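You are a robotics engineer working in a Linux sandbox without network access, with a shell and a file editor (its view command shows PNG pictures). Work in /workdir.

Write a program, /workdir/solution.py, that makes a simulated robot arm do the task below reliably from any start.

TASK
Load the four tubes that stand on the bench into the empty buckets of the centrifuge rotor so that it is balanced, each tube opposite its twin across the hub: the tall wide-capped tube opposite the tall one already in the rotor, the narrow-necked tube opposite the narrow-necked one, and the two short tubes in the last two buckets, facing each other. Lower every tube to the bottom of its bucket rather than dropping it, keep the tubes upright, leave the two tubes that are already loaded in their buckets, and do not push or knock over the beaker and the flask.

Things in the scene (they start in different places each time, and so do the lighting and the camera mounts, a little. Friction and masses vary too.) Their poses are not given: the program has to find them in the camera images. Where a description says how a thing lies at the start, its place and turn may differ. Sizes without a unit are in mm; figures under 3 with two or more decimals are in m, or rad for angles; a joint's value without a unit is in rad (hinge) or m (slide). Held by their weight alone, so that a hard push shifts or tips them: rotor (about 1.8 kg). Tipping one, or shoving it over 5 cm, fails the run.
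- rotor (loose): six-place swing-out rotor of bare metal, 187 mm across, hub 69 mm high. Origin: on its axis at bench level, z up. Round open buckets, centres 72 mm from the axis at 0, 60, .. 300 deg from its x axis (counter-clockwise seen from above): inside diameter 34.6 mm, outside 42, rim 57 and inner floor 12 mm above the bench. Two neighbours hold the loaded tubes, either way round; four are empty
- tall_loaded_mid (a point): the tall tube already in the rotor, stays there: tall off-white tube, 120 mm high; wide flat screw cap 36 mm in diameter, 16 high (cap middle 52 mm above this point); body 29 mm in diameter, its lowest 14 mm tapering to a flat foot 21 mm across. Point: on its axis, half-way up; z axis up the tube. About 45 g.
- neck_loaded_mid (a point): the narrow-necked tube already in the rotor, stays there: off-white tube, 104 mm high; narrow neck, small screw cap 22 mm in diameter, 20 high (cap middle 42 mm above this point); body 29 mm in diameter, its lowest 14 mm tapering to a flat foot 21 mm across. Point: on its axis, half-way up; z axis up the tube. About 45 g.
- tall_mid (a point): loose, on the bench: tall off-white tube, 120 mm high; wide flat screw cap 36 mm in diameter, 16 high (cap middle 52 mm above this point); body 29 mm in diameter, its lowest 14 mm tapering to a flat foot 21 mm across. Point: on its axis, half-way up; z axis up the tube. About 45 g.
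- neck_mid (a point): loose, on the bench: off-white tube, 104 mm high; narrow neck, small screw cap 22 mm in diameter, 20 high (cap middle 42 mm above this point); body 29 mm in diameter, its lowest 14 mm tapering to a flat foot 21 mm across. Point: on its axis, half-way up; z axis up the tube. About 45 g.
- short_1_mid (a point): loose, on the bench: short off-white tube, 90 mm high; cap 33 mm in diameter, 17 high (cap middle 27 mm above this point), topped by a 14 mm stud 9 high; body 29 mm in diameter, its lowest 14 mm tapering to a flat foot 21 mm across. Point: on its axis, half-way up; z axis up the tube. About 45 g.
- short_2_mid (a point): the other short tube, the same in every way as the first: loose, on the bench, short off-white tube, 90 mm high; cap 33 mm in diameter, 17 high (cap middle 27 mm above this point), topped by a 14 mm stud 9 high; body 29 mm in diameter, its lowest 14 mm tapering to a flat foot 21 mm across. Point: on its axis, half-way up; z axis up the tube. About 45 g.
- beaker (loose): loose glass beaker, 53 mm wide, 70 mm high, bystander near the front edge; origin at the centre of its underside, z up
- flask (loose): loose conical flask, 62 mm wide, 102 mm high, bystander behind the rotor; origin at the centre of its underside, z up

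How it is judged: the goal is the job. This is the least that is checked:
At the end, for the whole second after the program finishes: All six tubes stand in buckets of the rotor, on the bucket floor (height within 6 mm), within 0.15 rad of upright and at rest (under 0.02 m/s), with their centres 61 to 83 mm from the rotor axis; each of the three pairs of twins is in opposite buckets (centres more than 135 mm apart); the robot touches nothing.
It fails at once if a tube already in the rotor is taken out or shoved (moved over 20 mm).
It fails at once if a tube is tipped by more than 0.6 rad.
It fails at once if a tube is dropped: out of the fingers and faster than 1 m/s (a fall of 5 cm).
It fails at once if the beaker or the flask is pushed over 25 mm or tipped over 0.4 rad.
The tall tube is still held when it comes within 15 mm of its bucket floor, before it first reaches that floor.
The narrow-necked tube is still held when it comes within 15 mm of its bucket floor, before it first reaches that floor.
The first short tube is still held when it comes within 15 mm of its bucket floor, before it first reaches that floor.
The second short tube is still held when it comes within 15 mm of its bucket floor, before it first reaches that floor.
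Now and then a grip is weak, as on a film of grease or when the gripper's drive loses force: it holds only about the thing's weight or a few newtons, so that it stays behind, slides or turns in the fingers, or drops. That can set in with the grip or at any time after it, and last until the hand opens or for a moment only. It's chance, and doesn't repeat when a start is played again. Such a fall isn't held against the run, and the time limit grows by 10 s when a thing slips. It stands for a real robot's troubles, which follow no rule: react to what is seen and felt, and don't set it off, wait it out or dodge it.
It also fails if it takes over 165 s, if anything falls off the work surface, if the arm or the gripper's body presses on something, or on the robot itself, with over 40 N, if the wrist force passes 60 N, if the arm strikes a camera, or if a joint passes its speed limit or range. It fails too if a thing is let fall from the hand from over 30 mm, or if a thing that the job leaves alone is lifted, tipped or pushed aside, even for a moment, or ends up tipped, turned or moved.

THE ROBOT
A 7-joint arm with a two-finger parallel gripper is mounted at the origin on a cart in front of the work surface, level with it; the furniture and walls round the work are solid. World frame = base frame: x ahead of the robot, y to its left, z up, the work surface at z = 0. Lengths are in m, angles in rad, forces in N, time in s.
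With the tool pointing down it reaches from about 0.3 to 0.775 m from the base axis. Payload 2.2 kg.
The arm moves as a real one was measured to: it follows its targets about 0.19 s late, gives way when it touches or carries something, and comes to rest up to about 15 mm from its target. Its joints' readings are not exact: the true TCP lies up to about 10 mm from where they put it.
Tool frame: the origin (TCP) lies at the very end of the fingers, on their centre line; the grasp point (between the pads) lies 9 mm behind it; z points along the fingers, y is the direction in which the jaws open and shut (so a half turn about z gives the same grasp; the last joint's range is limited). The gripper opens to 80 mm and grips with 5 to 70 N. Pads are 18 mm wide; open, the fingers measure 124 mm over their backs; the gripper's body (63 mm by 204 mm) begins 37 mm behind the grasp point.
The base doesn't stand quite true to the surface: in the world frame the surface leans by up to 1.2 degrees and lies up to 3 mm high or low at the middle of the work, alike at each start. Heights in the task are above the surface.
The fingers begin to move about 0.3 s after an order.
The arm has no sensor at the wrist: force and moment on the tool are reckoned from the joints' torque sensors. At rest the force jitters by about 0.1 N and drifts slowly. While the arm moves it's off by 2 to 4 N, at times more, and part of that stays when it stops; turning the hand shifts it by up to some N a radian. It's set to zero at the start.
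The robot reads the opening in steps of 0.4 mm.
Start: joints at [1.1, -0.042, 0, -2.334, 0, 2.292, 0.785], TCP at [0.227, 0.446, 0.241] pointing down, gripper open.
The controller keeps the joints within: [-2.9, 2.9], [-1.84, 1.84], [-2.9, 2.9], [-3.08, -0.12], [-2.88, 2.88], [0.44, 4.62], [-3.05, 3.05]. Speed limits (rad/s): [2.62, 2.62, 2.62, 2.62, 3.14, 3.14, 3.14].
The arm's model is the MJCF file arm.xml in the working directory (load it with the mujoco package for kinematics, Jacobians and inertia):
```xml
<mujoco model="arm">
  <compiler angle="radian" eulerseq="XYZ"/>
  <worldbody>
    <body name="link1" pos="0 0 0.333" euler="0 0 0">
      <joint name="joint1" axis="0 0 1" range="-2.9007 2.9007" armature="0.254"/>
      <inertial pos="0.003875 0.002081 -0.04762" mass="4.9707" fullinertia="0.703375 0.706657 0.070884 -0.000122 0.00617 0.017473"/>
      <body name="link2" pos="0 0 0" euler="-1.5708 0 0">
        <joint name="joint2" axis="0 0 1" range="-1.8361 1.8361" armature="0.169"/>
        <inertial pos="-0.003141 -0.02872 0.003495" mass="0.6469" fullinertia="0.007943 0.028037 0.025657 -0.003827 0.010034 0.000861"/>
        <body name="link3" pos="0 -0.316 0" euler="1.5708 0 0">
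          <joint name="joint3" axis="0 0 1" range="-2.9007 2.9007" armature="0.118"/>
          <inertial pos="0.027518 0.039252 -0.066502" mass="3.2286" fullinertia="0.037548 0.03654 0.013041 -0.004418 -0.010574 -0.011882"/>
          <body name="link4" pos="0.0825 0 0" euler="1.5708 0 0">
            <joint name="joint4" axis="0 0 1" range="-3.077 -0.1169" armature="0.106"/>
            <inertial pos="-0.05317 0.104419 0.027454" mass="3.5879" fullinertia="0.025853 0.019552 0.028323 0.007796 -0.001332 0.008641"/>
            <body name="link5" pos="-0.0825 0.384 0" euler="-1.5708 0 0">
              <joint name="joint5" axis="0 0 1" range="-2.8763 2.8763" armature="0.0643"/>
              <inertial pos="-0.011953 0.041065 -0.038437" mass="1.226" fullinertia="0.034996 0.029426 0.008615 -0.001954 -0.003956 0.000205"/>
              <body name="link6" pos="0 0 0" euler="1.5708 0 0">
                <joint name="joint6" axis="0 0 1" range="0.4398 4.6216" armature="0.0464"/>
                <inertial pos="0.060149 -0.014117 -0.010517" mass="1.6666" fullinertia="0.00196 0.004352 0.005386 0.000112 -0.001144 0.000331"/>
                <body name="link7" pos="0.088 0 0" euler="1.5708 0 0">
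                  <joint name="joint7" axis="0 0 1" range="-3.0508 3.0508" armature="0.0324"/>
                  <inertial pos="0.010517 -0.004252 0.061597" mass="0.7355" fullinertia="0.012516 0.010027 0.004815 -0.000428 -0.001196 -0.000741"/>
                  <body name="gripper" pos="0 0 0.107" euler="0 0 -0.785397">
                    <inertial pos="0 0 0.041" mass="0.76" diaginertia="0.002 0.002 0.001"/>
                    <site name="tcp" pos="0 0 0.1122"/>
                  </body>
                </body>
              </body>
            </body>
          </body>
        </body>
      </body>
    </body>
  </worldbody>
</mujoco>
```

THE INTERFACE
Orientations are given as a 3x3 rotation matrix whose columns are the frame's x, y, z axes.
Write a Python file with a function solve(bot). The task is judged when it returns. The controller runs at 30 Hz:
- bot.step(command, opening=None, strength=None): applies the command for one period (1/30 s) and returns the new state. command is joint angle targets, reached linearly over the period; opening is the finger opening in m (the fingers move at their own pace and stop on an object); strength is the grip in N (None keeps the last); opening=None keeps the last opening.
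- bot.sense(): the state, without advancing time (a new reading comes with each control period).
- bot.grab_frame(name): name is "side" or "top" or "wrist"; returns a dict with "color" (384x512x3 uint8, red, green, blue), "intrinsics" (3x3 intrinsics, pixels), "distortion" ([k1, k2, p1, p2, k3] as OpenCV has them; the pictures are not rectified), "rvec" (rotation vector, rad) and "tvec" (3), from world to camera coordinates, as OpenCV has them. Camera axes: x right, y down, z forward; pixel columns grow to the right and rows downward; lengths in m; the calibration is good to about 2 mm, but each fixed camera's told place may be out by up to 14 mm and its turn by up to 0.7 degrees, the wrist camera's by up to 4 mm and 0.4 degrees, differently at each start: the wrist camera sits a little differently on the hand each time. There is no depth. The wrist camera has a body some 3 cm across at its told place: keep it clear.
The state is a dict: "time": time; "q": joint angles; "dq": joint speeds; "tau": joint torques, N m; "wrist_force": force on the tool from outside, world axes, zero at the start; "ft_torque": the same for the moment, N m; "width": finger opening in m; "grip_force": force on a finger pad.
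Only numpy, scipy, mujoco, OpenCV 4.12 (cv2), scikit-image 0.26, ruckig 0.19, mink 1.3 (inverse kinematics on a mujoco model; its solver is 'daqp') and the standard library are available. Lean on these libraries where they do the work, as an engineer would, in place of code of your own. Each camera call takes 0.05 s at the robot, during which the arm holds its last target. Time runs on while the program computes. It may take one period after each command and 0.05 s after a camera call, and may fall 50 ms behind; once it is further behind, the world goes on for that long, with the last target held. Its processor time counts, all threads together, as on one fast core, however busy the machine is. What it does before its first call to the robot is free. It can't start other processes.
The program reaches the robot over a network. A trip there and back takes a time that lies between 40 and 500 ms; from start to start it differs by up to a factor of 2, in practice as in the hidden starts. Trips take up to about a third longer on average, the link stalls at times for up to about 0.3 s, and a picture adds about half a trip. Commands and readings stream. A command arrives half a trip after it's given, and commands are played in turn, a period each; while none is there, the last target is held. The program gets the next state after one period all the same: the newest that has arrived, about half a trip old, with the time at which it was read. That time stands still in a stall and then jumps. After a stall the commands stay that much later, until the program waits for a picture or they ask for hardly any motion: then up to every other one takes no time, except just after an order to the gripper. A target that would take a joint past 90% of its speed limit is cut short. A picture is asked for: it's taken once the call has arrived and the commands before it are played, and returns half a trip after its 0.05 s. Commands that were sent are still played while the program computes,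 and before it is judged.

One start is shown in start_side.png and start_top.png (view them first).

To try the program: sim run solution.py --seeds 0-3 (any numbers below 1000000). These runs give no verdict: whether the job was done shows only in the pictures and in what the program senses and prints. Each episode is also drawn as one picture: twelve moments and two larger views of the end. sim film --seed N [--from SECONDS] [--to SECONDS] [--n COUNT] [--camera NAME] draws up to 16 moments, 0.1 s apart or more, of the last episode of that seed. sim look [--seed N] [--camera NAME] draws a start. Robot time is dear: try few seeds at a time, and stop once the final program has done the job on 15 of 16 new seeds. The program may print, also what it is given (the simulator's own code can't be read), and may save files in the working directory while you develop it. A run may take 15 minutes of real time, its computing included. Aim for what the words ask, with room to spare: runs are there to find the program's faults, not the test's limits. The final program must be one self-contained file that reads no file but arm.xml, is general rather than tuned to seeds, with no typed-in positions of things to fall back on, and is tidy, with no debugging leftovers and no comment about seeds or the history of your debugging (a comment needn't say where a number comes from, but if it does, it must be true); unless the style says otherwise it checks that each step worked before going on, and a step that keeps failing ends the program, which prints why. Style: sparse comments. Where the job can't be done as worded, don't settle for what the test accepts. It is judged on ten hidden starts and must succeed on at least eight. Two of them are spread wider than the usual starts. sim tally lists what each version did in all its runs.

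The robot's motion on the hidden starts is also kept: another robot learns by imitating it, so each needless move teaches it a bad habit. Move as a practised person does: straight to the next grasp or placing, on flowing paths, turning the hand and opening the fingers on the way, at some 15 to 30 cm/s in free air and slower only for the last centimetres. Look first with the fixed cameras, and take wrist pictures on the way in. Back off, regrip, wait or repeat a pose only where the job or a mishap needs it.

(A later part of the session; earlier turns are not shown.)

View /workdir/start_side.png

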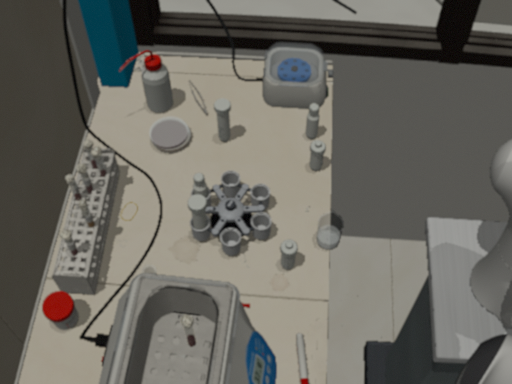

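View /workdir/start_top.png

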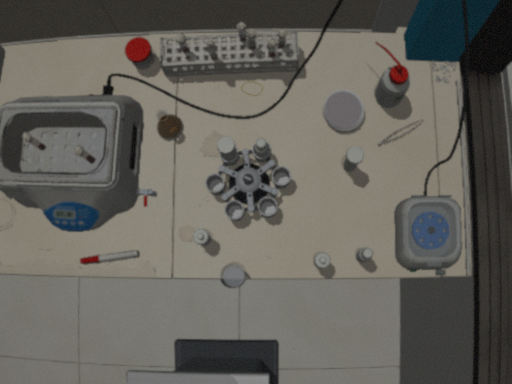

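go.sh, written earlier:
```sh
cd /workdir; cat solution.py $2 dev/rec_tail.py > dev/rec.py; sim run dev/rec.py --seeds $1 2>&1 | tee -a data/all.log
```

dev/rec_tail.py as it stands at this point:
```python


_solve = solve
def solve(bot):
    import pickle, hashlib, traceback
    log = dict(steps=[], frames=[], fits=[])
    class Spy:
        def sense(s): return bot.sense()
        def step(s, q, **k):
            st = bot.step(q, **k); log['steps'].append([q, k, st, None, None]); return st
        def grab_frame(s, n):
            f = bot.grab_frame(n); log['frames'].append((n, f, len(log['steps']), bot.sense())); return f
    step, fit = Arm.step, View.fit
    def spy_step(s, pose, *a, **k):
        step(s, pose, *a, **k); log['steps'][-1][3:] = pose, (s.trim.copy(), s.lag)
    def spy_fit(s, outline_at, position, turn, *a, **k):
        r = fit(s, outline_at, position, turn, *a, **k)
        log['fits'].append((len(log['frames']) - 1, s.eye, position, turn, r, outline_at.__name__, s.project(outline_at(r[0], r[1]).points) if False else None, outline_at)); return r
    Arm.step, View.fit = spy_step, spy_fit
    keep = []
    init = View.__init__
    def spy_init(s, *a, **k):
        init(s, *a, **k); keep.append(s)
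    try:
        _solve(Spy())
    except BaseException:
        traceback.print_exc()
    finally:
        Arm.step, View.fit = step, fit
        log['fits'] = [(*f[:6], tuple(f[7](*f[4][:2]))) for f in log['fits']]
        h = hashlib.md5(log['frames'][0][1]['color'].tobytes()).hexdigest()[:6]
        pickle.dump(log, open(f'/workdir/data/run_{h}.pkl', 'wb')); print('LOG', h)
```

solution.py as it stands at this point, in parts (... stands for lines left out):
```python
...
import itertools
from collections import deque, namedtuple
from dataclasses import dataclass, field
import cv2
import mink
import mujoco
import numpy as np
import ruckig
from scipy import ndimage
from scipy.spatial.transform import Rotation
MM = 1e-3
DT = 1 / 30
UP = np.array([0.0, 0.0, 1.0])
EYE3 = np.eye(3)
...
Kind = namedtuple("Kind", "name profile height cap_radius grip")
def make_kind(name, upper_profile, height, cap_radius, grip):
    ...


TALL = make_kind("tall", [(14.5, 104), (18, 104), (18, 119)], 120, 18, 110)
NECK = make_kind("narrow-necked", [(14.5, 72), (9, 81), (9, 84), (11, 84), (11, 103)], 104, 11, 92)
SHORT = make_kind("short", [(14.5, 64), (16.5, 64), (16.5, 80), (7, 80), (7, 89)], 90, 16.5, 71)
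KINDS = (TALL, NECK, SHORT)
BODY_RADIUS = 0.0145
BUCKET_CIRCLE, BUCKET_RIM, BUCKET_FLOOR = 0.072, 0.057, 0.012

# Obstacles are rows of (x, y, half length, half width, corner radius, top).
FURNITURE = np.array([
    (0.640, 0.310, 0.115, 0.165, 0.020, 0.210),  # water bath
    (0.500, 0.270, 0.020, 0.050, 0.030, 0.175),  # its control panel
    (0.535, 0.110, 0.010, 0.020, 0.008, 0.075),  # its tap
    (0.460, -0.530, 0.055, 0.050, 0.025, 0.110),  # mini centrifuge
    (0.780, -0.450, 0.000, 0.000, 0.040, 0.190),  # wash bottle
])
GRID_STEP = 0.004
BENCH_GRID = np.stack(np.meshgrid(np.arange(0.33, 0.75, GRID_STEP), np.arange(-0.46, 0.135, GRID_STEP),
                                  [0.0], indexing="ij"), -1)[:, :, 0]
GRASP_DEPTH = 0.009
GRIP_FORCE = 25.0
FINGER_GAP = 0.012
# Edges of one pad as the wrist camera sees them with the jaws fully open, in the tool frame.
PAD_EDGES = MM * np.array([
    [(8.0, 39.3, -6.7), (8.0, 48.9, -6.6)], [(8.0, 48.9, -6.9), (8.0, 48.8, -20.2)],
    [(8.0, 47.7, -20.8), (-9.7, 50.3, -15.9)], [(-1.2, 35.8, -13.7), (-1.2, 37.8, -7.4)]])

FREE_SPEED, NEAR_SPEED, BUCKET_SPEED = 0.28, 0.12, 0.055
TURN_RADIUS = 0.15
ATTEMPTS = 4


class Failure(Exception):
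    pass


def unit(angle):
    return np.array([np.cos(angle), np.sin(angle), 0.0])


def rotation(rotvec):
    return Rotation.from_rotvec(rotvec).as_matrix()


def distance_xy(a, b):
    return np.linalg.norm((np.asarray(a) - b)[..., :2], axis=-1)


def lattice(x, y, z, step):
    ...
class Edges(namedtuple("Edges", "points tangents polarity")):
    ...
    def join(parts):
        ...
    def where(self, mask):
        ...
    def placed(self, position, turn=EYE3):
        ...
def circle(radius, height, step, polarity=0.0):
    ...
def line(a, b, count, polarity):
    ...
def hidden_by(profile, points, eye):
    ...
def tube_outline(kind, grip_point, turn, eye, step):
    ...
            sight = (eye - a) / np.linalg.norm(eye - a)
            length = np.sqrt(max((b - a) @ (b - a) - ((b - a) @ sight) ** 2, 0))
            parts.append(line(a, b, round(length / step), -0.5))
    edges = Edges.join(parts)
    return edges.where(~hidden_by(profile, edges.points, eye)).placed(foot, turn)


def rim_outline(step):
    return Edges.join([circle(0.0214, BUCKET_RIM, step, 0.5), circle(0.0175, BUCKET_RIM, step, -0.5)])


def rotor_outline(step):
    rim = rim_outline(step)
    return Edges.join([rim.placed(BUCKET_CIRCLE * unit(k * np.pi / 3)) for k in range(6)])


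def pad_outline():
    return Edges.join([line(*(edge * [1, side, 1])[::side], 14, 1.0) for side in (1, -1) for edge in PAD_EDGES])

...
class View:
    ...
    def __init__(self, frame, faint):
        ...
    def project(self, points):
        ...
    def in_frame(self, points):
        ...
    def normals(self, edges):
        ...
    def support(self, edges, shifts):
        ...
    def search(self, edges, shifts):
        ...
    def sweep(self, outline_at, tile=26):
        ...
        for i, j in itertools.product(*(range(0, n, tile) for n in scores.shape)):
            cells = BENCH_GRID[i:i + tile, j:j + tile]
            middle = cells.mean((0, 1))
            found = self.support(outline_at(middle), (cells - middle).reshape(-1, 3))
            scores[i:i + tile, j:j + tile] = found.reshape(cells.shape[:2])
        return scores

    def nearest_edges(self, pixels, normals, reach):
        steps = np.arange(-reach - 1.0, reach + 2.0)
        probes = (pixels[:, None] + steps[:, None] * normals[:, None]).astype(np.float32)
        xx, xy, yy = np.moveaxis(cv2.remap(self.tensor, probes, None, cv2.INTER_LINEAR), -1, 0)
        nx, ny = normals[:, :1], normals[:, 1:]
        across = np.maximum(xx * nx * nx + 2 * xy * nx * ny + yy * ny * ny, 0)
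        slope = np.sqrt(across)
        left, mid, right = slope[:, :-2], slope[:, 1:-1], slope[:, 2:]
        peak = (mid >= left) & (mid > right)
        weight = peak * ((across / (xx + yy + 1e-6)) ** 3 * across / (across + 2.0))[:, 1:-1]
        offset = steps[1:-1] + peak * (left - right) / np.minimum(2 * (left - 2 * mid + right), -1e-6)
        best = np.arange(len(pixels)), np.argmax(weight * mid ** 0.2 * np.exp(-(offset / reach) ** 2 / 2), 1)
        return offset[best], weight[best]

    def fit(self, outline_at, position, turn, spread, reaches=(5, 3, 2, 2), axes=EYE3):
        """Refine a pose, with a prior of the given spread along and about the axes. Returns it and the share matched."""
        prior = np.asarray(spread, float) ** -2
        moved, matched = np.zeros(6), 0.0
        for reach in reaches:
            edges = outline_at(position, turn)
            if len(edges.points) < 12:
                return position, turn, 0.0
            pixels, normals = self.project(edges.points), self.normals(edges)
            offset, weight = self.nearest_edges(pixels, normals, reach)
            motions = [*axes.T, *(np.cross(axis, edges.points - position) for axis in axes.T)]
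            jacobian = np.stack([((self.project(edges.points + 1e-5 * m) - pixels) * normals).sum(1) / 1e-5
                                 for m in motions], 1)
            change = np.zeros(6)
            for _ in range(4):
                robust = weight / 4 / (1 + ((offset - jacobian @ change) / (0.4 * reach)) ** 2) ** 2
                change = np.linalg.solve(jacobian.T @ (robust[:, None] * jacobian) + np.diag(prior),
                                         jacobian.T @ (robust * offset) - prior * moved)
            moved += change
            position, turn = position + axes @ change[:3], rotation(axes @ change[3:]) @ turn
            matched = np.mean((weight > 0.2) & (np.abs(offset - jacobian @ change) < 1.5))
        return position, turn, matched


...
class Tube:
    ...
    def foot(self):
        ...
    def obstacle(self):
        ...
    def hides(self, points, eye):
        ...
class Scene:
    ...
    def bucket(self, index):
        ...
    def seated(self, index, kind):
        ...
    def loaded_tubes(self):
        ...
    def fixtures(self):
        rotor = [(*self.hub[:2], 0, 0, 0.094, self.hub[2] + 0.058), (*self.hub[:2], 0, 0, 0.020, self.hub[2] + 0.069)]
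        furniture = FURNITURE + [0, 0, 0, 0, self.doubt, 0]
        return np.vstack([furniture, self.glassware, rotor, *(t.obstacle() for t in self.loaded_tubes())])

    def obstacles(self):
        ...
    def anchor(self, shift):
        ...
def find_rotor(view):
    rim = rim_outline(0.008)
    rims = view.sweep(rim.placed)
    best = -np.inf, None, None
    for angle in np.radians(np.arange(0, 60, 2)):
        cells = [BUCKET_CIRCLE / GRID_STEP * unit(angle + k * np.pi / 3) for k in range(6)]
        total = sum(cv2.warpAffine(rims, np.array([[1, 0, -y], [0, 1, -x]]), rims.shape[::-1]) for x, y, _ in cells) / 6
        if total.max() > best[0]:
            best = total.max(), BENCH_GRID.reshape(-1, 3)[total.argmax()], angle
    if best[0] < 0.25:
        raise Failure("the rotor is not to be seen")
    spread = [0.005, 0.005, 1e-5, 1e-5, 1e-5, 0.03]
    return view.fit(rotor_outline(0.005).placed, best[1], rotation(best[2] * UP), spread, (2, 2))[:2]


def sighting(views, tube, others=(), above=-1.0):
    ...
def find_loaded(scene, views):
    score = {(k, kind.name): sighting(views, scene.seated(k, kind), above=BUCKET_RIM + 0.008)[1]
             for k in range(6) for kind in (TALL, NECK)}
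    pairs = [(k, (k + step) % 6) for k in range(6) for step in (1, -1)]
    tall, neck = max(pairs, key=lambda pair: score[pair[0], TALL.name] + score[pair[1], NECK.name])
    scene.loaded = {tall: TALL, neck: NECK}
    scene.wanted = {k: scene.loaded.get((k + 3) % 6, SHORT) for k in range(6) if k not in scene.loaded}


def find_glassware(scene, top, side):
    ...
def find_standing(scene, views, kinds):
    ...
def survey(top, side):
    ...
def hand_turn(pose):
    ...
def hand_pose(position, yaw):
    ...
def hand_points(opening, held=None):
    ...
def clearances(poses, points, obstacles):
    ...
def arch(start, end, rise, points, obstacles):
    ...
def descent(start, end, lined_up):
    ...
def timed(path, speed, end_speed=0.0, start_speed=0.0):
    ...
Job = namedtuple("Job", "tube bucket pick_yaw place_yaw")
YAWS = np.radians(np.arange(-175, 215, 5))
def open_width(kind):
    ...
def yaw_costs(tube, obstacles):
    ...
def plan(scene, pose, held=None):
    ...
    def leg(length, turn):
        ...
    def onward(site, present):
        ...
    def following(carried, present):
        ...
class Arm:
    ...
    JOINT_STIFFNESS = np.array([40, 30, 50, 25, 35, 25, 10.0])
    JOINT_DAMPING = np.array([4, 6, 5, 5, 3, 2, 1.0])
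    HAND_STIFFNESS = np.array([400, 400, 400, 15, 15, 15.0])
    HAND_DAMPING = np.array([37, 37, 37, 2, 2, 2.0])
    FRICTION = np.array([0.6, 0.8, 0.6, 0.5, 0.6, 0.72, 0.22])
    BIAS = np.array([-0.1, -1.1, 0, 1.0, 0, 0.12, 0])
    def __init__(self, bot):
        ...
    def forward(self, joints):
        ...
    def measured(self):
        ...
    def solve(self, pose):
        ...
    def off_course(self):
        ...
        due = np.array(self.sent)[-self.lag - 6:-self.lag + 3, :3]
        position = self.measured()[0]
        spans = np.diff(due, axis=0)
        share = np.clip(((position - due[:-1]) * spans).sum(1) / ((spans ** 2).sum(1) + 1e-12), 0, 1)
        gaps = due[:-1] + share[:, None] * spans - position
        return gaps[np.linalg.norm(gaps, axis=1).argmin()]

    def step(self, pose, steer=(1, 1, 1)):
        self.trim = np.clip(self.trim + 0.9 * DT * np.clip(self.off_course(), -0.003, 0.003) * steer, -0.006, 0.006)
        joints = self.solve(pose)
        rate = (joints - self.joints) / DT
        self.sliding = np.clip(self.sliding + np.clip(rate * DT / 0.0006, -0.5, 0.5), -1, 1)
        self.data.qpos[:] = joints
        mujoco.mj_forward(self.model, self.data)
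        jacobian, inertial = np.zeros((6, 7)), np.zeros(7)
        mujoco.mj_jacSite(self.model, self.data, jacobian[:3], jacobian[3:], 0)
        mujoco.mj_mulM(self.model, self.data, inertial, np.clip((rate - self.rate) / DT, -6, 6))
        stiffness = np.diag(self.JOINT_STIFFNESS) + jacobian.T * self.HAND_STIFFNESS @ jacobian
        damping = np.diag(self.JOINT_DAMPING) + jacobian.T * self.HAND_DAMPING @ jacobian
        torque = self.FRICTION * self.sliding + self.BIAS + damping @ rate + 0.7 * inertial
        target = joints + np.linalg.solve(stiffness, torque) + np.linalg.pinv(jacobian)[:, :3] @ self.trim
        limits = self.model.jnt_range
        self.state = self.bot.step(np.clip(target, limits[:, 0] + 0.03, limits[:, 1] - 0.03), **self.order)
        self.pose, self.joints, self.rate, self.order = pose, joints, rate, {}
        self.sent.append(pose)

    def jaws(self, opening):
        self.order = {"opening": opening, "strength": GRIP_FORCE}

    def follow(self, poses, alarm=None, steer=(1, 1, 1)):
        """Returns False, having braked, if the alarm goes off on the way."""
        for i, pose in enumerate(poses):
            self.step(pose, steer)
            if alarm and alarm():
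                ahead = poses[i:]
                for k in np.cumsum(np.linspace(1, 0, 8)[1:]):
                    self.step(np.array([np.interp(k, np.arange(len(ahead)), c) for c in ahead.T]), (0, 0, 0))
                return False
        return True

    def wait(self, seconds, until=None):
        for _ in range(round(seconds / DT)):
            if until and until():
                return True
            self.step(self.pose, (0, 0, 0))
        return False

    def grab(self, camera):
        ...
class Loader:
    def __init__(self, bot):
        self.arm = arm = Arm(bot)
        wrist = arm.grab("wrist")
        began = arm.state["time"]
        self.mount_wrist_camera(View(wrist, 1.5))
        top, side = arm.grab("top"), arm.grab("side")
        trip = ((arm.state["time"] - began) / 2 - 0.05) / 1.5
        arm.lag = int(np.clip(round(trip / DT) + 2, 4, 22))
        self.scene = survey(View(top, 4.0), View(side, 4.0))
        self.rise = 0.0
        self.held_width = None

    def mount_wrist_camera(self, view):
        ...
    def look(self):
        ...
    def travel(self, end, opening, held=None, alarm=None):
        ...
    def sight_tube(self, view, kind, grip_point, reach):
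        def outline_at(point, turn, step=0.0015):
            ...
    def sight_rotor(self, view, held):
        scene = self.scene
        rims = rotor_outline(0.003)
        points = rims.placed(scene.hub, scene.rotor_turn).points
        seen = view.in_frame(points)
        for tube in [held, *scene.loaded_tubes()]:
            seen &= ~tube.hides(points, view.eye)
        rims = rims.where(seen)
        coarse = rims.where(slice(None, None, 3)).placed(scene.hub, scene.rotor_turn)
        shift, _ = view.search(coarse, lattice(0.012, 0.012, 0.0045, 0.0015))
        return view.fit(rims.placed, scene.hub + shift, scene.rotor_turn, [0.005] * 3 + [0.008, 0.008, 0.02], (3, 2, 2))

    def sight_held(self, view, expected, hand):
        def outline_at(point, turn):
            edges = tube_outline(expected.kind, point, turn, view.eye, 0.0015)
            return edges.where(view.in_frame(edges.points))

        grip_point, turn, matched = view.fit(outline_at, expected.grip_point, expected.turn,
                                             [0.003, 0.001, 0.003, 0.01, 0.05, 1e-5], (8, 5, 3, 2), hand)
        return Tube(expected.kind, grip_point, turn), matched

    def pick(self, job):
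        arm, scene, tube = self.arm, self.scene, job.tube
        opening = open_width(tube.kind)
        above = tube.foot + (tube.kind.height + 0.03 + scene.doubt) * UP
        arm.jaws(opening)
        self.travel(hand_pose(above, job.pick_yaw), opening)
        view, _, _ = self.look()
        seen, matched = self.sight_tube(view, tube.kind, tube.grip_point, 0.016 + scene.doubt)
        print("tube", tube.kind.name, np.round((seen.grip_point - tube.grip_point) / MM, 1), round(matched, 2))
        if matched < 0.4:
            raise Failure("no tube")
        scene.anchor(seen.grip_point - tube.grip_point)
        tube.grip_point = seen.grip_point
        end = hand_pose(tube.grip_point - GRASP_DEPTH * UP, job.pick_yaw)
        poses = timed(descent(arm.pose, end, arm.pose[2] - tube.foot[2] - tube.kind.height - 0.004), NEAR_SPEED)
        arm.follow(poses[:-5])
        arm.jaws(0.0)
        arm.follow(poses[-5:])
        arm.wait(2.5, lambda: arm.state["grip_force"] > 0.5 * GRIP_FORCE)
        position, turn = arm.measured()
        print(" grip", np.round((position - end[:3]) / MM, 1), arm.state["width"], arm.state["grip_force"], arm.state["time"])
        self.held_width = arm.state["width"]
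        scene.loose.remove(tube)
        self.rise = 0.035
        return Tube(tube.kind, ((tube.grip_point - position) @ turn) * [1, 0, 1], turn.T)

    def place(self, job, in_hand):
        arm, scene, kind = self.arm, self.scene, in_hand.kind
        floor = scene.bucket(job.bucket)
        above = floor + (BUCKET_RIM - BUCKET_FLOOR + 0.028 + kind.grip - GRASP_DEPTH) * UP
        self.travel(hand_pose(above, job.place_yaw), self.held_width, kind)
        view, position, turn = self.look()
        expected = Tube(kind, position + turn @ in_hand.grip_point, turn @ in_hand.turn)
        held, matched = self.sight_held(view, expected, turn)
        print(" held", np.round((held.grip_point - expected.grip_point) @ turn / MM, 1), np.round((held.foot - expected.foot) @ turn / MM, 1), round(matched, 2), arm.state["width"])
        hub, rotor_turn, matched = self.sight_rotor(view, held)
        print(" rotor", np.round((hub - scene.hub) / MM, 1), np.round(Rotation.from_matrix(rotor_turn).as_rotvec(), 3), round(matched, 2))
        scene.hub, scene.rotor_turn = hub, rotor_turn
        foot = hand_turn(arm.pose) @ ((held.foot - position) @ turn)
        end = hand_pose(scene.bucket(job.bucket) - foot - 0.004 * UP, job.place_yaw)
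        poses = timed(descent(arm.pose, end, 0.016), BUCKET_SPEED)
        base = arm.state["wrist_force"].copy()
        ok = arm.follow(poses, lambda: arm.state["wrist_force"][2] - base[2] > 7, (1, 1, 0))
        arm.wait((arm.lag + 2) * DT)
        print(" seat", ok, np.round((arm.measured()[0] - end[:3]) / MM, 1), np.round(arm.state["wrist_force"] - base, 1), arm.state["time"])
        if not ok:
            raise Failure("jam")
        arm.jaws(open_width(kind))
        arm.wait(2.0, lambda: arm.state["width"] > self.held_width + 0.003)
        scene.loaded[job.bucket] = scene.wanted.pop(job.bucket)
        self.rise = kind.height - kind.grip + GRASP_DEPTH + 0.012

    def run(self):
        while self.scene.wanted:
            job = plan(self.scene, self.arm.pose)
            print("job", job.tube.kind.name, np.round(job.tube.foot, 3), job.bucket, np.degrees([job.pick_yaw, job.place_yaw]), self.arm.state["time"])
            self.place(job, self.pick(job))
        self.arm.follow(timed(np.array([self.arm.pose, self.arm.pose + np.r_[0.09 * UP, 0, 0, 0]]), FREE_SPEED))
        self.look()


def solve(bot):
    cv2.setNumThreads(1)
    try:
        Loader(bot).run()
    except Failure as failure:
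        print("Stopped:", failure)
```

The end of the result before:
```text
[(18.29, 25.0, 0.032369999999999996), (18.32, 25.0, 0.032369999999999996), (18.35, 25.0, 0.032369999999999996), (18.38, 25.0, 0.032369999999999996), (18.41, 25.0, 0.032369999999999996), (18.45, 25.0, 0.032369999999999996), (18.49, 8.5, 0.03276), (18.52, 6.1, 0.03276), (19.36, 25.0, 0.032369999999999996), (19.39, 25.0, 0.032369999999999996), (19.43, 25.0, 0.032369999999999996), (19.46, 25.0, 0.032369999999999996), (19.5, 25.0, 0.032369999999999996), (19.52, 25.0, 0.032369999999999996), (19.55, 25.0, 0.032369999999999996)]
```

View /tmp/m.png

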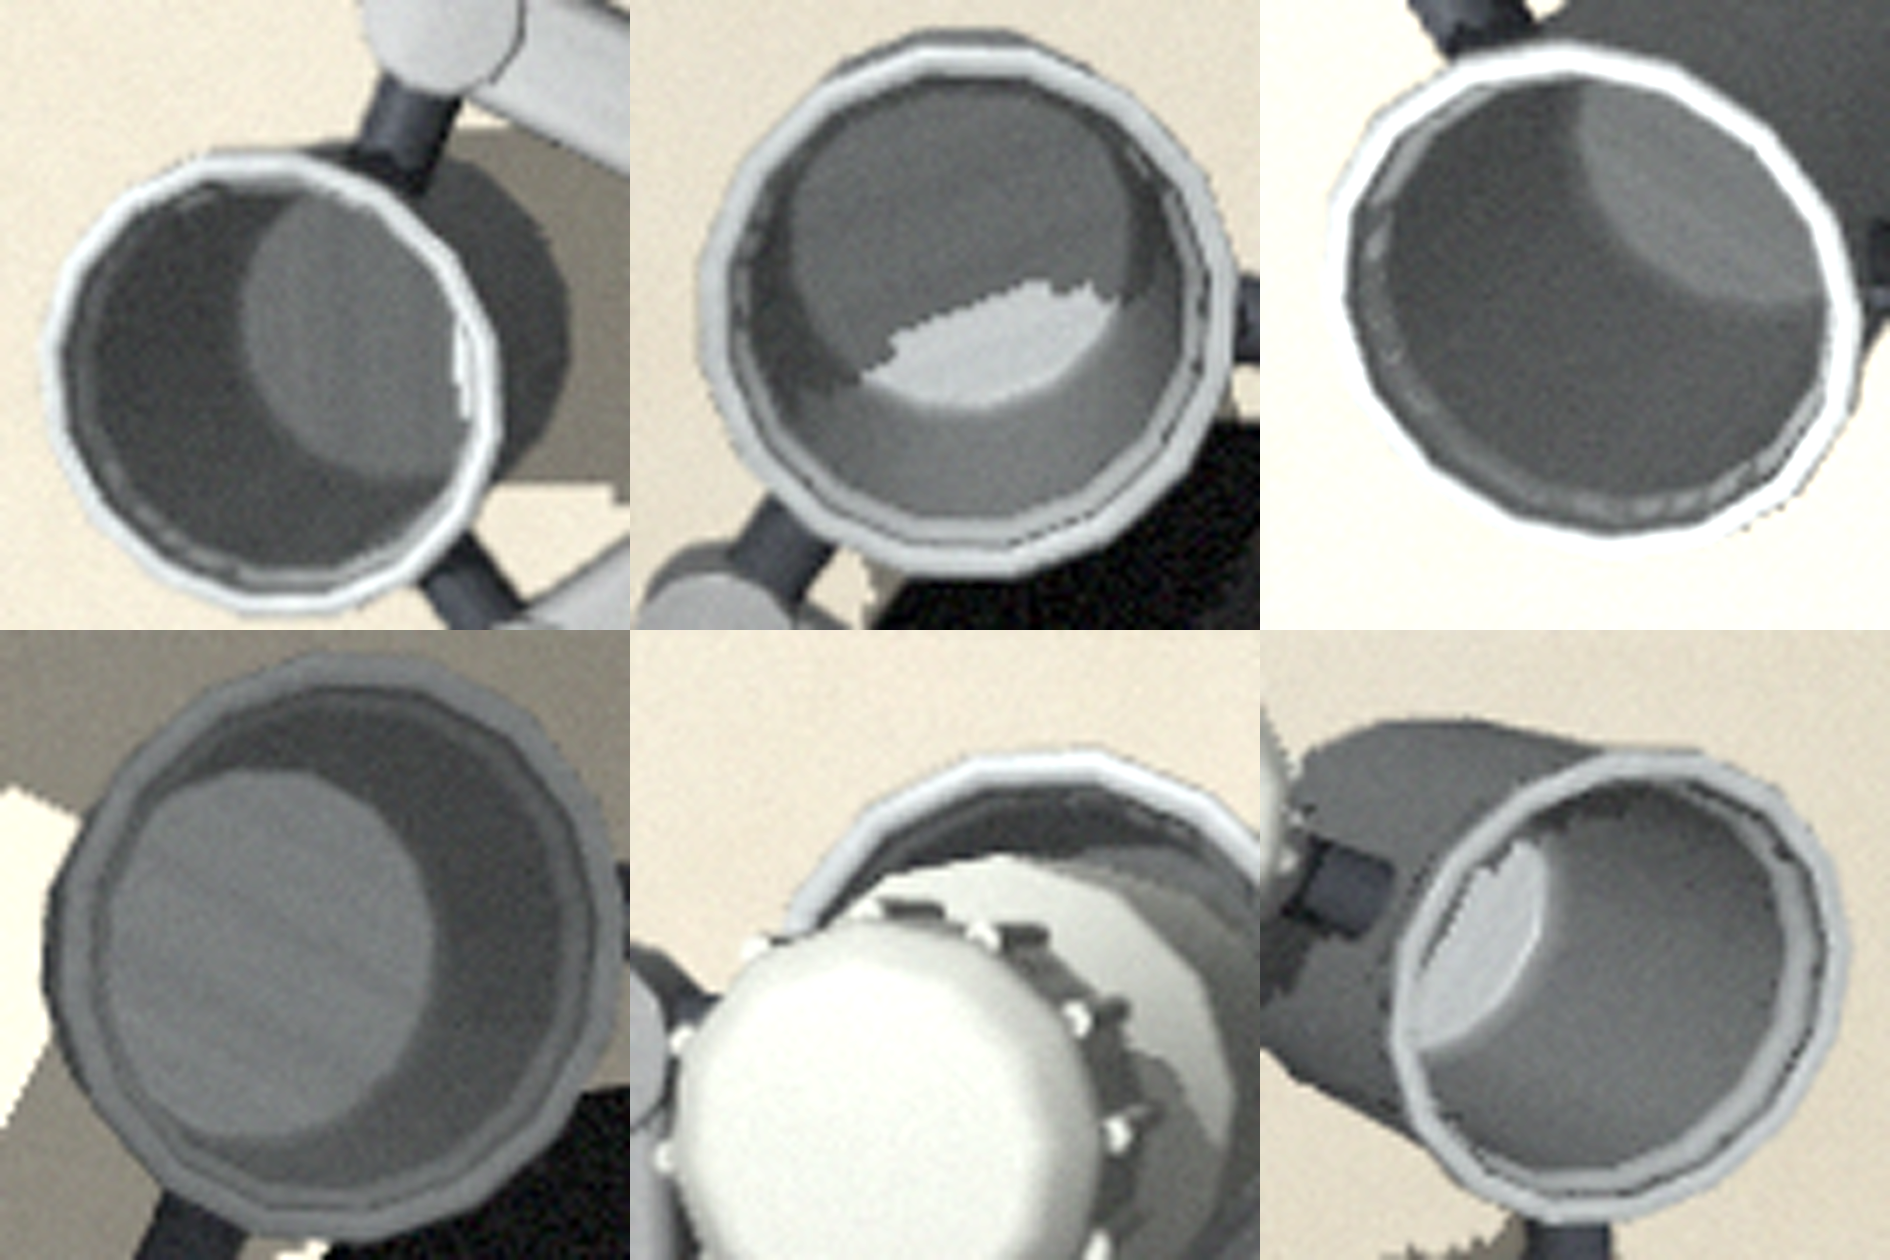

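```bash
cd /workdir; python - <<'E'
s=open('solution.py').read()
s=s.replace('''def rim_outline(step):
    return Edges.join([circle(0.0214, BUCKET_RIM, step, 0.5), circle(0.0175, BUCKET_RIM, step, -0.5)])


def rotor_outline(step):
    rim = rim_outline(step)
    return''','''def rim_outline(step, outer=0.0209, inner=0.0184):
    return Edges.join([circle(outer, BUCKET_RIM - MM, step, 0.5), circle(inner, BUCKET_RIM - MM, step, -1.0)])


def blurred_rim_outline(step):
    return rim_outline(step, 0.0218, 0.0170)


def rotor_outline(rim):
    return''')
s=s.replace("rim = rim_outline(0.008)","rim = blurred_rim_outline(0.008)").replace("rotor_outline(0.005)","rotor_outline(blurred_rim_outline(0.005))").replace("rotor_outline(0.003)","rotor_outline(rim_outline(0.003))")
s=s.replace("def nearest_edges(self, pixels, normals, reach):","def nearest_edges(self, pixels, normals, polarity, reach):").replace("self.nearest_edges(pixels, normals, reach)","self.nearest_edges(pixels, normals, edges.polarity, reach)")
s=s.replace('''        offset = steps[1:-1] + peak''','''        rising = (cv2.remap(self.field, probes, None, cv2.INTER_LINEAR)[:, 1:-1, 2:] * normals[:, None]).sum(-1)
        weight *= np.where((np.abs(polarity[:, None]) >= 1) & (rising * polarity[:, None] < 0), 0.15, 1)
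        offset = steps[1:-1] + peak''')
open('solution.py','w').write(s)
E
cat > dev/t7.py <<'E'
import sys,pickle,glob;sys.path.insert(0,'.')
from solution import *
np.set_printoptions(precision=1,suppress=True,linewidth=170)
cases=[]
for fn in glob.glob('data/run_*.pkl')[:8]:
    L=pickle.load(open(fn,'rb'))
    for f in L['fits']:
        if f[5]=='placed' and f[0]>2 and L['frames'][f[0]][0]=='wrist':
            v=View(L['frames'][f[0]][1],1.5);v.eye=f[1];cases.append((v,f))
from scipy.spatial import cKDTree
for o,i in [(20.5,18.4),(20.9,18.4),(21.3,18.4),(20.9,18.0),(20.9,18.8),(21.3,18.8),(20.5,18.0)]:
    r=[]
    for v,f in cases:
        e=rotor_outline(rim_outline(.003,o*MM,i*MM));e=e.where(cKDTree(f[6][0]).query(e.placed(*f[4][:2]).points)[0]<.003)
        sh,sc=v.search(e.placed(*f[4][:2]),lattice(.004,.004,.006,.001))
        p,R,m=v.fit(e.placed,f[4][0]+sh,f[4][1],[.005]*3+[.008,.008,.02],(3,2,2));r.append(np.r_[p*1e3,m*100,sc*100])
    r=np.array(r);print(o,i,r[:,3:].mean(0),r[:4,:3].ravel())
E
python dev/t7.py
```

```text
20.5 18.4 [ 83.4 118. ] [ 556.5 -199.9    8.8  555.7 -197.6    7.2  557.  -200.7    9.   556.2 -202.6    6.7]
20.9 18.4 [ 86.3 117.9] [ 556.5 -199.9    8.9  555.7 -197.6    7.5  556.8 -200.8    9.1  556.2 -202.6    7.1]
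21.3 18.4 [ 82.5 110.6] [ 556.7 -199.8    9.2  555.9 -197.2    7.   556.7 -200.8    9.4  556.4 -202.3    7.6]
20.9 18.0 [ 74.9 107.9] [ 557.  -199.9    9.6  555.7 -197.5    7.8  557.1 -200.6    9.4  556.7 -202.3    7.5]
20.9 18.8 [ 86.  121.3] [ 556.3 -200.     8.7  555.7 -197.6    7.4  556.6 -201.     9.   555.9 -202.8    6.9]
21.3 18.8 [ 84.  116.5] [ 556.3 -199.9    8.8  555.7 -197.4    7.3  556.4 -201.     9.1  556.  -202.6    7.3]
20.5 18.0 [ 76.8 109.7] [ 556.9 -199.9    9.1  555.9 -197.9    7.5  557.3 -200.6    9.   556.6 -202.3    7. ]
```

```bash
cd /workdir; python - <<'E'
s=open('solution.py').read()
s=s.replace("outer=0.0209, inner=0.0184","outer=0.0209, inner=0.0186").replace("BUCKET_RIM - MM","BUCKET_LIP")
s=s.replace("BUCKET_CIRCLE, BUCKET_RIM, BUCKET_FLOOR = 0.072, 0.057, 0.012","BUCKET_CIRCLE, BUCKET_LIP, BUCKET_FLOOR = 0.072, 0.060, 0.012").replace("above=BUCKET_RIM + 0.008","above=BUCKET_LIP + 0.005").replace("self.hub[2] + 0.058","self.hub[2] + BUCKET_LIP")
s=s.replace("FREE_SPEED, NEAR_SPEED, BUCKET_SPEED = 0.28, 0.12, 0.055","FREE_SPEED, NEAR_SPEED, BUCKET_SPEED, TOUCH_SPEED = 0.28, 0.12, 0.06, 0.018")
s=s.replace('''class Failure(Exception):
    pass
''','''class Failure(Exception):
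    """The job cannot go on."""


class Mishap(Exception):
    """A step went wrong and may be tried again."""


class Lost(Mishap):
    """A tube is not where it was thought to be."""
''')
s=s.replace('''        self.trim = np.clip(self.trim + 0.9 * DT''','''        self.trim = np.clip(self.trim + 1.1 * DT''').replace("steer=(1, 1, 1)","steer=0").replace(", (0, 0, 0))",")")
s=s.replace("round(trip / DT) + 2, 4, 22","round(trip / DT) + 4, 5, 24")
a=s.index("    def sight_held(");b=s.index("def solve(bot)")
s=s[:a]+'''    def sight_held(self, view, expected, hand):
        """The tube in the jaws, which may have slid along them or swung between them."""
        def outline_at(point, turn, step=0.0015):
            edges = tube_outline(expected.kind, point, turn, view.eye, step)
            return edges.where(view.in_frame(edges.points))

        shifts = (lattice(0.003, 0, 0.0105, 0.0015) + 0.0045 * UP) @ hand.T
        turns = [rotation(swing * hand[:, 1]) @ expected.turn for swing in np.arange(-0.24, 0.25, 0.04)]
        found = [view.search(outline_at(expected.grip_point, turn, 0.003), shifts) for turn in turns]
        best = np.argmax([score for _, score in found])
        grip_point, turn, matched = view.fit(outline_at, expected.grip_point + found[best][0], turns[best],
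                                             [0.002, 0.001, 0.003, 0.01, 0.03, 1e-5], (4, 3, 2), hand)
        return Tube(expected.kind, grip_point, turn), matched

    def identify(self, view, tube):
        """Find the tube below the hand; the close view overrules the fixed cameras on its kind."""
        scene = self.scene
        reach = 0.018 + scene.doubt
        seen, matched = self.sight_tube(view, tube.kind, tube.grip_point, reach)
        if matched < 0.68:
            for other in {t.kind.name: t for t in scene.loose if t.kind is not tube.kind}.values():
                rival, share = self.sight_tube(view, other.kind, tube.foot + other.kind.grip * UP, reach)
                if share > matched + 0.1:
                    seen, matched = rival, share
        print("tube", tube.kind.name, seen.kind.name, np.round((seen.foot - tube.foot) / MM, 1), round(matched, 2))
        if matched < 0.45:
            raise Lost(f"the {tube.kind.name} tube is not under the hand")
        if seen.kind is not tube.kind:
            other = next(t for t in scene.loose if t.kind is seen.kind)
            other.kind, other.grip_point = tube.kind, other.foot + tube.kind.grip * UP
        scene.anchor(seen.foot - tube.foot)
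        tube.kind, tube.grip_point = seen.kind, seen.grip_point

    def pushed_back(self, limit):
        start = self.arm.state["wrist_force"][2]
        return lambda: self.arm.state["wrist_force"][2] - start > limit

    def emptied(self):
        return self.arm.state["width"] < self.held_width - 0.003

    def close_on(self, kind):
        """Wait for the jaws to close; a grip that is not firm is opened and made again."""
        arm = self.arm
        for _ in range(ATTEMPTS):
            arm.wait(1.0 + arm.lag * DT, lambda: arm.state["grip_force"] > 0.8 * GRIP_FORCE)
            self.held_width = arm.state["width"]
            if abs(self.held_width - 2 * kind.cap_radius) > 0.003:
                break
            if arm.state["grip_force"] > 0.8 * GRIP_FORCE:
                return
            print("The grip is weak: gripping again", arm.state["grip_force"])
            self.release(kind)
            arm.jaws(0.0)
        self.release(kind)
        raise Mishap(f"no firm grip on the cap of the {kind.name} tube")

    def release(self, kind):
        arm = self.arm
        arm.jaws(open_width(kind))
        if not arm.wait(3.0, lambda: arm.state["width"] > max(self.held_width, 2 * kind.cap_radius) + 0.002):
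            raise Failure("the gripper does not open")
        self.rise = kind.height - kind.grip + GRASP_DEPTH + 0.012

    def pick(self, job):
        """Returns the gripped tube in the tool frame."""
        arm, scene, tube = self.arm, self.scene, job.tube
        arm.jaws(open_width(tube.kind))
        above = tube.foot + (tube.kind.height + 0.028 + scene.doubt) * UP
        self.travel(hand_pose(above, job.pick_yaw), open_width(tube.kind))
        self.identify(self.look()[0], tube)
        arm.jaws(open_width(tube.kind))
        end = hand_pose(tube.grip_point - GRASP_DEPTH * UP, job.pick_yaw)
        poses = timed(descent(arm.pose, end, max(arm.pose[2] - tube.foot[2] - tube.kind.height, 0.01)), NEAR_SPEED)
        if not arm.follow(poses[:-6], self.pushed_back(8.0), steer=1):
            self.rise = 0.03
            raise Mishap("the fingers met something on the way down")
        arm.jaws(0.0)
        arm.follow(poses[-6:], steer=1)
        self.close_on(tube.kind)
        position, turn = arm.measured()
        print(" grip", np.round((position - end[:3]) / MM, 1), round(arm.state["width"], 4), round(arm.state["time"], 1))
        scene.loose.remove(tube)
        self.rise = 0.035
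        return Tube(tube.kind, (tube.grip_point - position) @ turn * [1, 0, 1], turn.T)

    def line_up(self, job, in_hand):
        """Carry the tube to its bucket. Returns it in the tool frame, and the pose that stands it on the floor."""
        arm, scene, kind = self.arm, self.scene, in_hand.kind
        above = scene.bucket(job.bucket) + (BUCKET_LIP - BUCKET_FLOOR + 0.024 + in_hand.foot[2]) * UP
        if not self.travel(hand_pose(above, job.place_yaw), self.held_width, kind, self.emptied):
            raise Lost(f"the {kind.name} tube slipped out of the fingers")
        view, position, turn = self.look()
        if self.emptied():
            raise Lost(f"the {kind.name} tube slipped out of the fingers")
        expected = Tube(kind, position + turn @ in_hand.grip_point, turn @ in_hand.turn)
        held, matched = self.sight_held(view, expected, turn)
        print(" held", np.round((held.grip_point - expected.grip_point) @ turn / MM, 1), np.round((held.foot - expected.foot) @ turn / MM, 1), round(matched, 2))
        if matched < 0.4:
            held = expected
        hub, rotor_turn, matched = self.sight_rotor(view, held)
        print(" rotor", np.round((hub - scene.hub) / MM, 1), np.round(hub[2] / MM, 1), round(matched, 2))
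        if matched < 0.4:
            return in_hand, None
        scene.hub, scene.rotor_turn = hub, rotor_turn
        in_hand = Tube(kind, (held.grip_point - position) @ turn, turn.T @ held.turn)
        end = hand_pose(np.zeros(3), job.place_yaw)
        lean = np.cross(hand_turn(end) @ in_hand.turn[:, 2], UP)
        if np.linalg.norm(lean) > 0.04:
            end[4:] = lean[:2]
        end[:3] = scene.bucket(job.bucket) - hand_turn(end) @ in_hand.foot
        return in_hand, end

    def lower(self, end):
        """Lower the tube until it is felt on the bucket floor. Returns False if it meets something higher up."""
        arm = self.arm
        down = np.r_[-UP, 0, 0, 0]
        near = end - 0.004 * down
        poses = np.vstack([timed(descent(arm.pose, near, 0.018), BUCKET_SPEED, end_speed=TOUCH_SPEED),
                           timed(np.array([near, end + 0.004 * down]), TOUCH_SPEED, start_speed=TOUCH_SPEED)])
        pushed = self.pushed_back(6.0)
        base = arm.state["wrist_force"].copy()

        def height():
            return arm.measured()[0][2] - end[2]

        def landed():
            return height() < 0.006 and np.abs(arm.state["dq"]).max() < 0.015

        arm.follow(poses, lambda: self.emptied() or pushed(), steer=np.array([1, 1, 0]))
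        arm.wait((arm.lag + 8) * DT, landed)
        print(" seat", np.round((arm.measured()[0] - end[:3]) / MM, 1), np.round(arm.state["wrist_force"] - base, 1), round(arm.state["time"], 1))
        if self.emptied():
            raise Lost("the tube slipped out of the fingers on its way down")
        return height() < 0.006

    def place(self, job, in_hand):
        for _ in range(ATTEMPTS):
            in_hand, end = self.line_up(job, in_hand)
            if end is not None and self.lower(end):
                self.release(in_hand.kind)
                self.scene.loaded[job.bucket] = self.scene.wanted.pop(job.bucket)
                return
            print("The tube did not go in: lining it up again")
        raise Failure(f"the {in_hand.kind.name} tube will not go into its bucket")

    def run(self):
        while self.scene.wanted:
            job = plan(self.scene, self.arm.pose)
            print("job", job.tube.kind.name, np.round(job.tube.foot, 3), job.bucket, np.degrees([job.pick_yaw, job.place_yaw]).round(), round(self.arm.state["time"], 1))
            try:
                self.place(job, self.pick(job))
            except Mishap as mishap:
                print("MISHAP", mishap, self.arm.state["time"])
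                self.look()
                self.rise = 0.05
                self.travel(hand_pose([0.25, 0.25, 0.27], 0.5), 0.08)
                self.arm.grab("top"), self.arm.grab("side")
                return
        self.arm.follow(timed(np.array([self.arm.pose, self.arm.pose + np.r_[0.09 * UP, 0, 0, 0]]), FREE_SPEED))
        self.look()


'''+s[b:]
open('solution.py','w').write(s)
t=open('dev/rec_tail.py').read()
t=t.replace("        h = hashlib","""        low = [(round(a[2]['time'], 2), round(a[2]['grip_force'], 1)) for a, b in zip(log['steps'], log['steps'][1:]) if 0.01 < a[2]['grip_force'] < 20 and 0.01 < b[2]['grip_force'] < 20]
        if low: print('WEAK', len(low), low[:3], low[-2:])
        h = hashlib""")
open('dev/rec_tail.py','w').write(t)
E
bash dev/go.sh 4-7
```

```text
seed 4: ran (43.79 s, 0.73 s of it while the program computed)
  peaks (forces smoothed over 0.04 s; joint_speed as a share of its limit): {'wrist_N': 4.26, 'joint_speed': 0.58}
  printed:
    job short [ 0.402 -0.318  0.   ] 2 [65. 95.] 1.6
    tube short short [  8.6 -15.4   1.7] 0.85
     grip [0.4 0.9 0.9] 0.0324 8.3
     held [-0.2 -0.  -1.6] [ 1.6 -0.6 -1.6] 0.68
     rotor [3.8 3.  2.4] 4.2 0.71
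     seat [-0.1 -0.3  0.5] [0.1 0.4 3.1] 13.2
    job short [ 0.549 -0.327  0.002] 5 [45.  5.] 13.9
    tube short short [-1.5 -0.1  0.1] 0.82
     grip [-0.4  0.1  0.3] 0.0324 18.0
     held [-1.5  0.   1.1] [ 0.9 -0.   1.1] 0.71
     rotor [-2.9 -1.9 -1. ] 3.1 0.71
     seat [-1.4 -0.1 -1.3] [-0.4 -1.4 -0.5] 22.9
    job narrow-necked [ 0.603 -0.275  0.002] 0 [-25. -70.] 23.6
    tube narrow-necked narrow-necked [-0.8  4.2 -2. ] 0.71
     grip [-0.2  0.9 -1.2] 0.0215 27.0
     held [-0.5  0.1 -1.3] [ 2.   0.3 -1.3] 0.68
     rotor [2.9 1.8 0.9] 4.0 0.87
     seat [-0.5 -0.5 -1.9] [ 0.5 -0.8  2.5] 31.7
    job tall [0.573 0.049 0.002] 1 [-80. -20.] 32.4
    tube tall tall [ 2.6 10.8  2.2] 0.73
     grip [-0.7 -1.2 -1.7] 0.0355 35.7
     held [-0.4  0.1 -1.6] [-1.4 -0.  -1.6] 0.69
     rotor [-0.4  0.4  0.4] 4.4 0.89
     seat [-0.2 -0.2  0.7] [-1.9  0.5  4.1] 40.0
    WEAK 1 [(40.77, 0.0)] [(40.77, 0.0)]
    LOG 881da2
seed 5: ran (41.2 s, 0.57 s of it while the program computed)
  peaks (forces smoothed over 0.04 s; joint_speed as a share of its limit): {'wrist_N': 4.17, 'joint_speed': 0.53}
  printed:
    job short [0.438 0.05  0.   ] 0 [95. 90.] 1.1
    tube short short [ 2.4 -6.6  4.2] 0.8
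     grip [-0.5 -0.3 -0.6] 0.0324 6.3
     held [-1.9  0.1  1. ] [1.4 0.1 0.9] 0.71
     rotor [ 1.1 -1.9  0.2] 4.4 0.73
     seat [-2.   0.6 -0.7] [ 0.8 -0.4 -0.1] 10.2
    job short [ 0.536 -0.255  0.004] 3 [85. 10.] 10.9
    tube short short [-1.8 -4.9 -1.7] 0.76
     grip [ 0.4  0.9 -0.1] 0.0324 14.6
     held [-1.5  0.2  0.2] [ 1.2 -0.1  0.1] 0.71
     rotor [-3.3  2.5 -1.1] 3.3 0.9
     seat [-0.2  0.3 -0.5] [1.6 0.5 0.5] 19.4
    job narrow-necked [ 0.446 -0.327  0.004] 2 [ -5. -25.] 20.0
    tube narrow-necked narrow-necked [-6.1 -1.5 -3. ] 0.8
     grip [ 0.1  2.1 -1.1] 0.0215 23.5
     held [-0.3  0.3 -0.5] [ 0.8  1.1 -0.6] 0.71
     rotor [1.2 1.5 1. ] 4.3 0.96
     seat [ 0.3 -0.2 -1. ] [-0.7 -0.9  1.5] 28.2
    job tall [ 0.63  -0.335  0.004] 1 [ 0. 25.] 28.8
    tube tall tall [-4.5 -3.4 -0. ] 0.9
     grip [ 0.2  1.6 -1.6] 0.0355 32.8
     held [-1.   0.1  0.5] [-5.9  0.5  0.4] 0.63
     rotor [ 1.1 -2.4  0.7] 5.0 0.84
     seat [-0.8 -0.3 -0.1] [-0.8 -0.6  2.3] 37.8
    LOG 8205b9
seed 6: ran (41.38 s, 0.51 s of it while the program computed)
  peaks (forces smoothed over 0.04 s; joint_speed as a share of its limit): {'wrist_N': 4.28, 'joint_speed': 0.53}
  printed:
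    job short [ 0.408 -0.368  0.   ] 4 [90. 40.] 1.5
    tube short short [-3.  -4.   1.7] 0.89
     grip [-0.1  1.4  0.2] 0.0324 8.0
     held [ 1.7  0.1 -1.7] [ 1.3  0.2 -1.7] 0.75
     rotor [-0.6 -1.7  1.2] 2.9 0.94
     seat [-1.5  0.3  0.8] [ 0.1 -1.8 -0.4] 12.1
    job narrow-necked [ 0.547 -0.352  0.002] 3 [ 35. -10.] 12.9
    tube narrow-necked narrow-necked [-3.8 -2.4 -1.2] 0.83
     grip [-0.6  0.8 -0.7] 0.0215 16.2
     held [ 1.5  0.1 -4. ] [ 1.8  0.4 -4. ] 0.68
     rotor [0.7 2.9 0.2] 3.1 0.87
     seat [ 0.  -0.5  2.9] [ 0.5 -0.   0. ] 20.7
    job short [ 0.583 -0.29   0.002] 1 [-55. -75.] 21.6
    tube short short [-2.6  3.6 -2.6] 0.59
     grip [-0.9  0.7  1. ] 0.0324 25.4
     held [-0.5  0.1  0.7] [2.2 0.1 0.6] 0.66
     rotor [3.6 0.  0.9] 4.0 0.94
     seat [-1.1 -0.2  0.4] [0.1 1.  0.8] 30.4
    job tall [ 0.581 -0.026  0.002] 2 [ -90. -115.] 31.2
    tube tall tall [4.3 2.4 4.1] 0.89
     grip [-0.7  0.9 -0.3] 0.0355 34.5
    MISHAP the tall tube slipped out of the fingers 35.475
    WEAK 17 [(34.62, 7.9), (34.65, 3.9), (34.69, 3.3)] [(35.12, 3.2), (35.15, 3.2)]
    LOG 69e29b
seed 7: ran (25.54 s, 0.5 s of it while the program computed)
  peaks (forces smoothed over 0.04 s; joint_speed as a share of its limit): {'wrist_N': 4.65, 'joint_speed': 0.54}
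  printed:
    job short [0.468 0.078 0.   ] 0 [210.  75.] 1.7
    tube short short [ 3.2 -4.4  4.4] 0.76
     grip [-0.2  0.8  0.1] 0.0324 7.4
     held [ 0.5 -0.2 -3.5] [ 1.  -0.3 -3.5] 0.7
     rotor [-4.6 -7.9 -0. ] 4.4 0.75
     seat [-1.3  0.5  3.8] [ 1.3 -0.3  0.8] 12.8
    job narrow-necked [ 0.395 -0.35   0.004] 1 [80. 90.] 13.7
    tube narrow-necked narrow-necked [-11.5  -6.1  -2.1] 0.66
     grip [0.3 1.6 0.5] 0.0215 18.3
    MISHAP the narrow-necked tube slipped out of the fingers 19.3333
    WEAK 18 [(18.48, 14.0), (18.52, 3.3), (18.55, 1.4)] [(19.02, 1.0), (19.04, 1.0)]
    LOG c3faed
seed 4 drawn, picture: /workdir/pics/film_22_4.png
seed 5 drawn, picture: /workdir/pics/film_22_5.png
seed 6 drawn, picture: /workdir/pics/film_22_6.png
seed 7 drawn, picture: /workdir/pics/film_22_7.png
4 run
```

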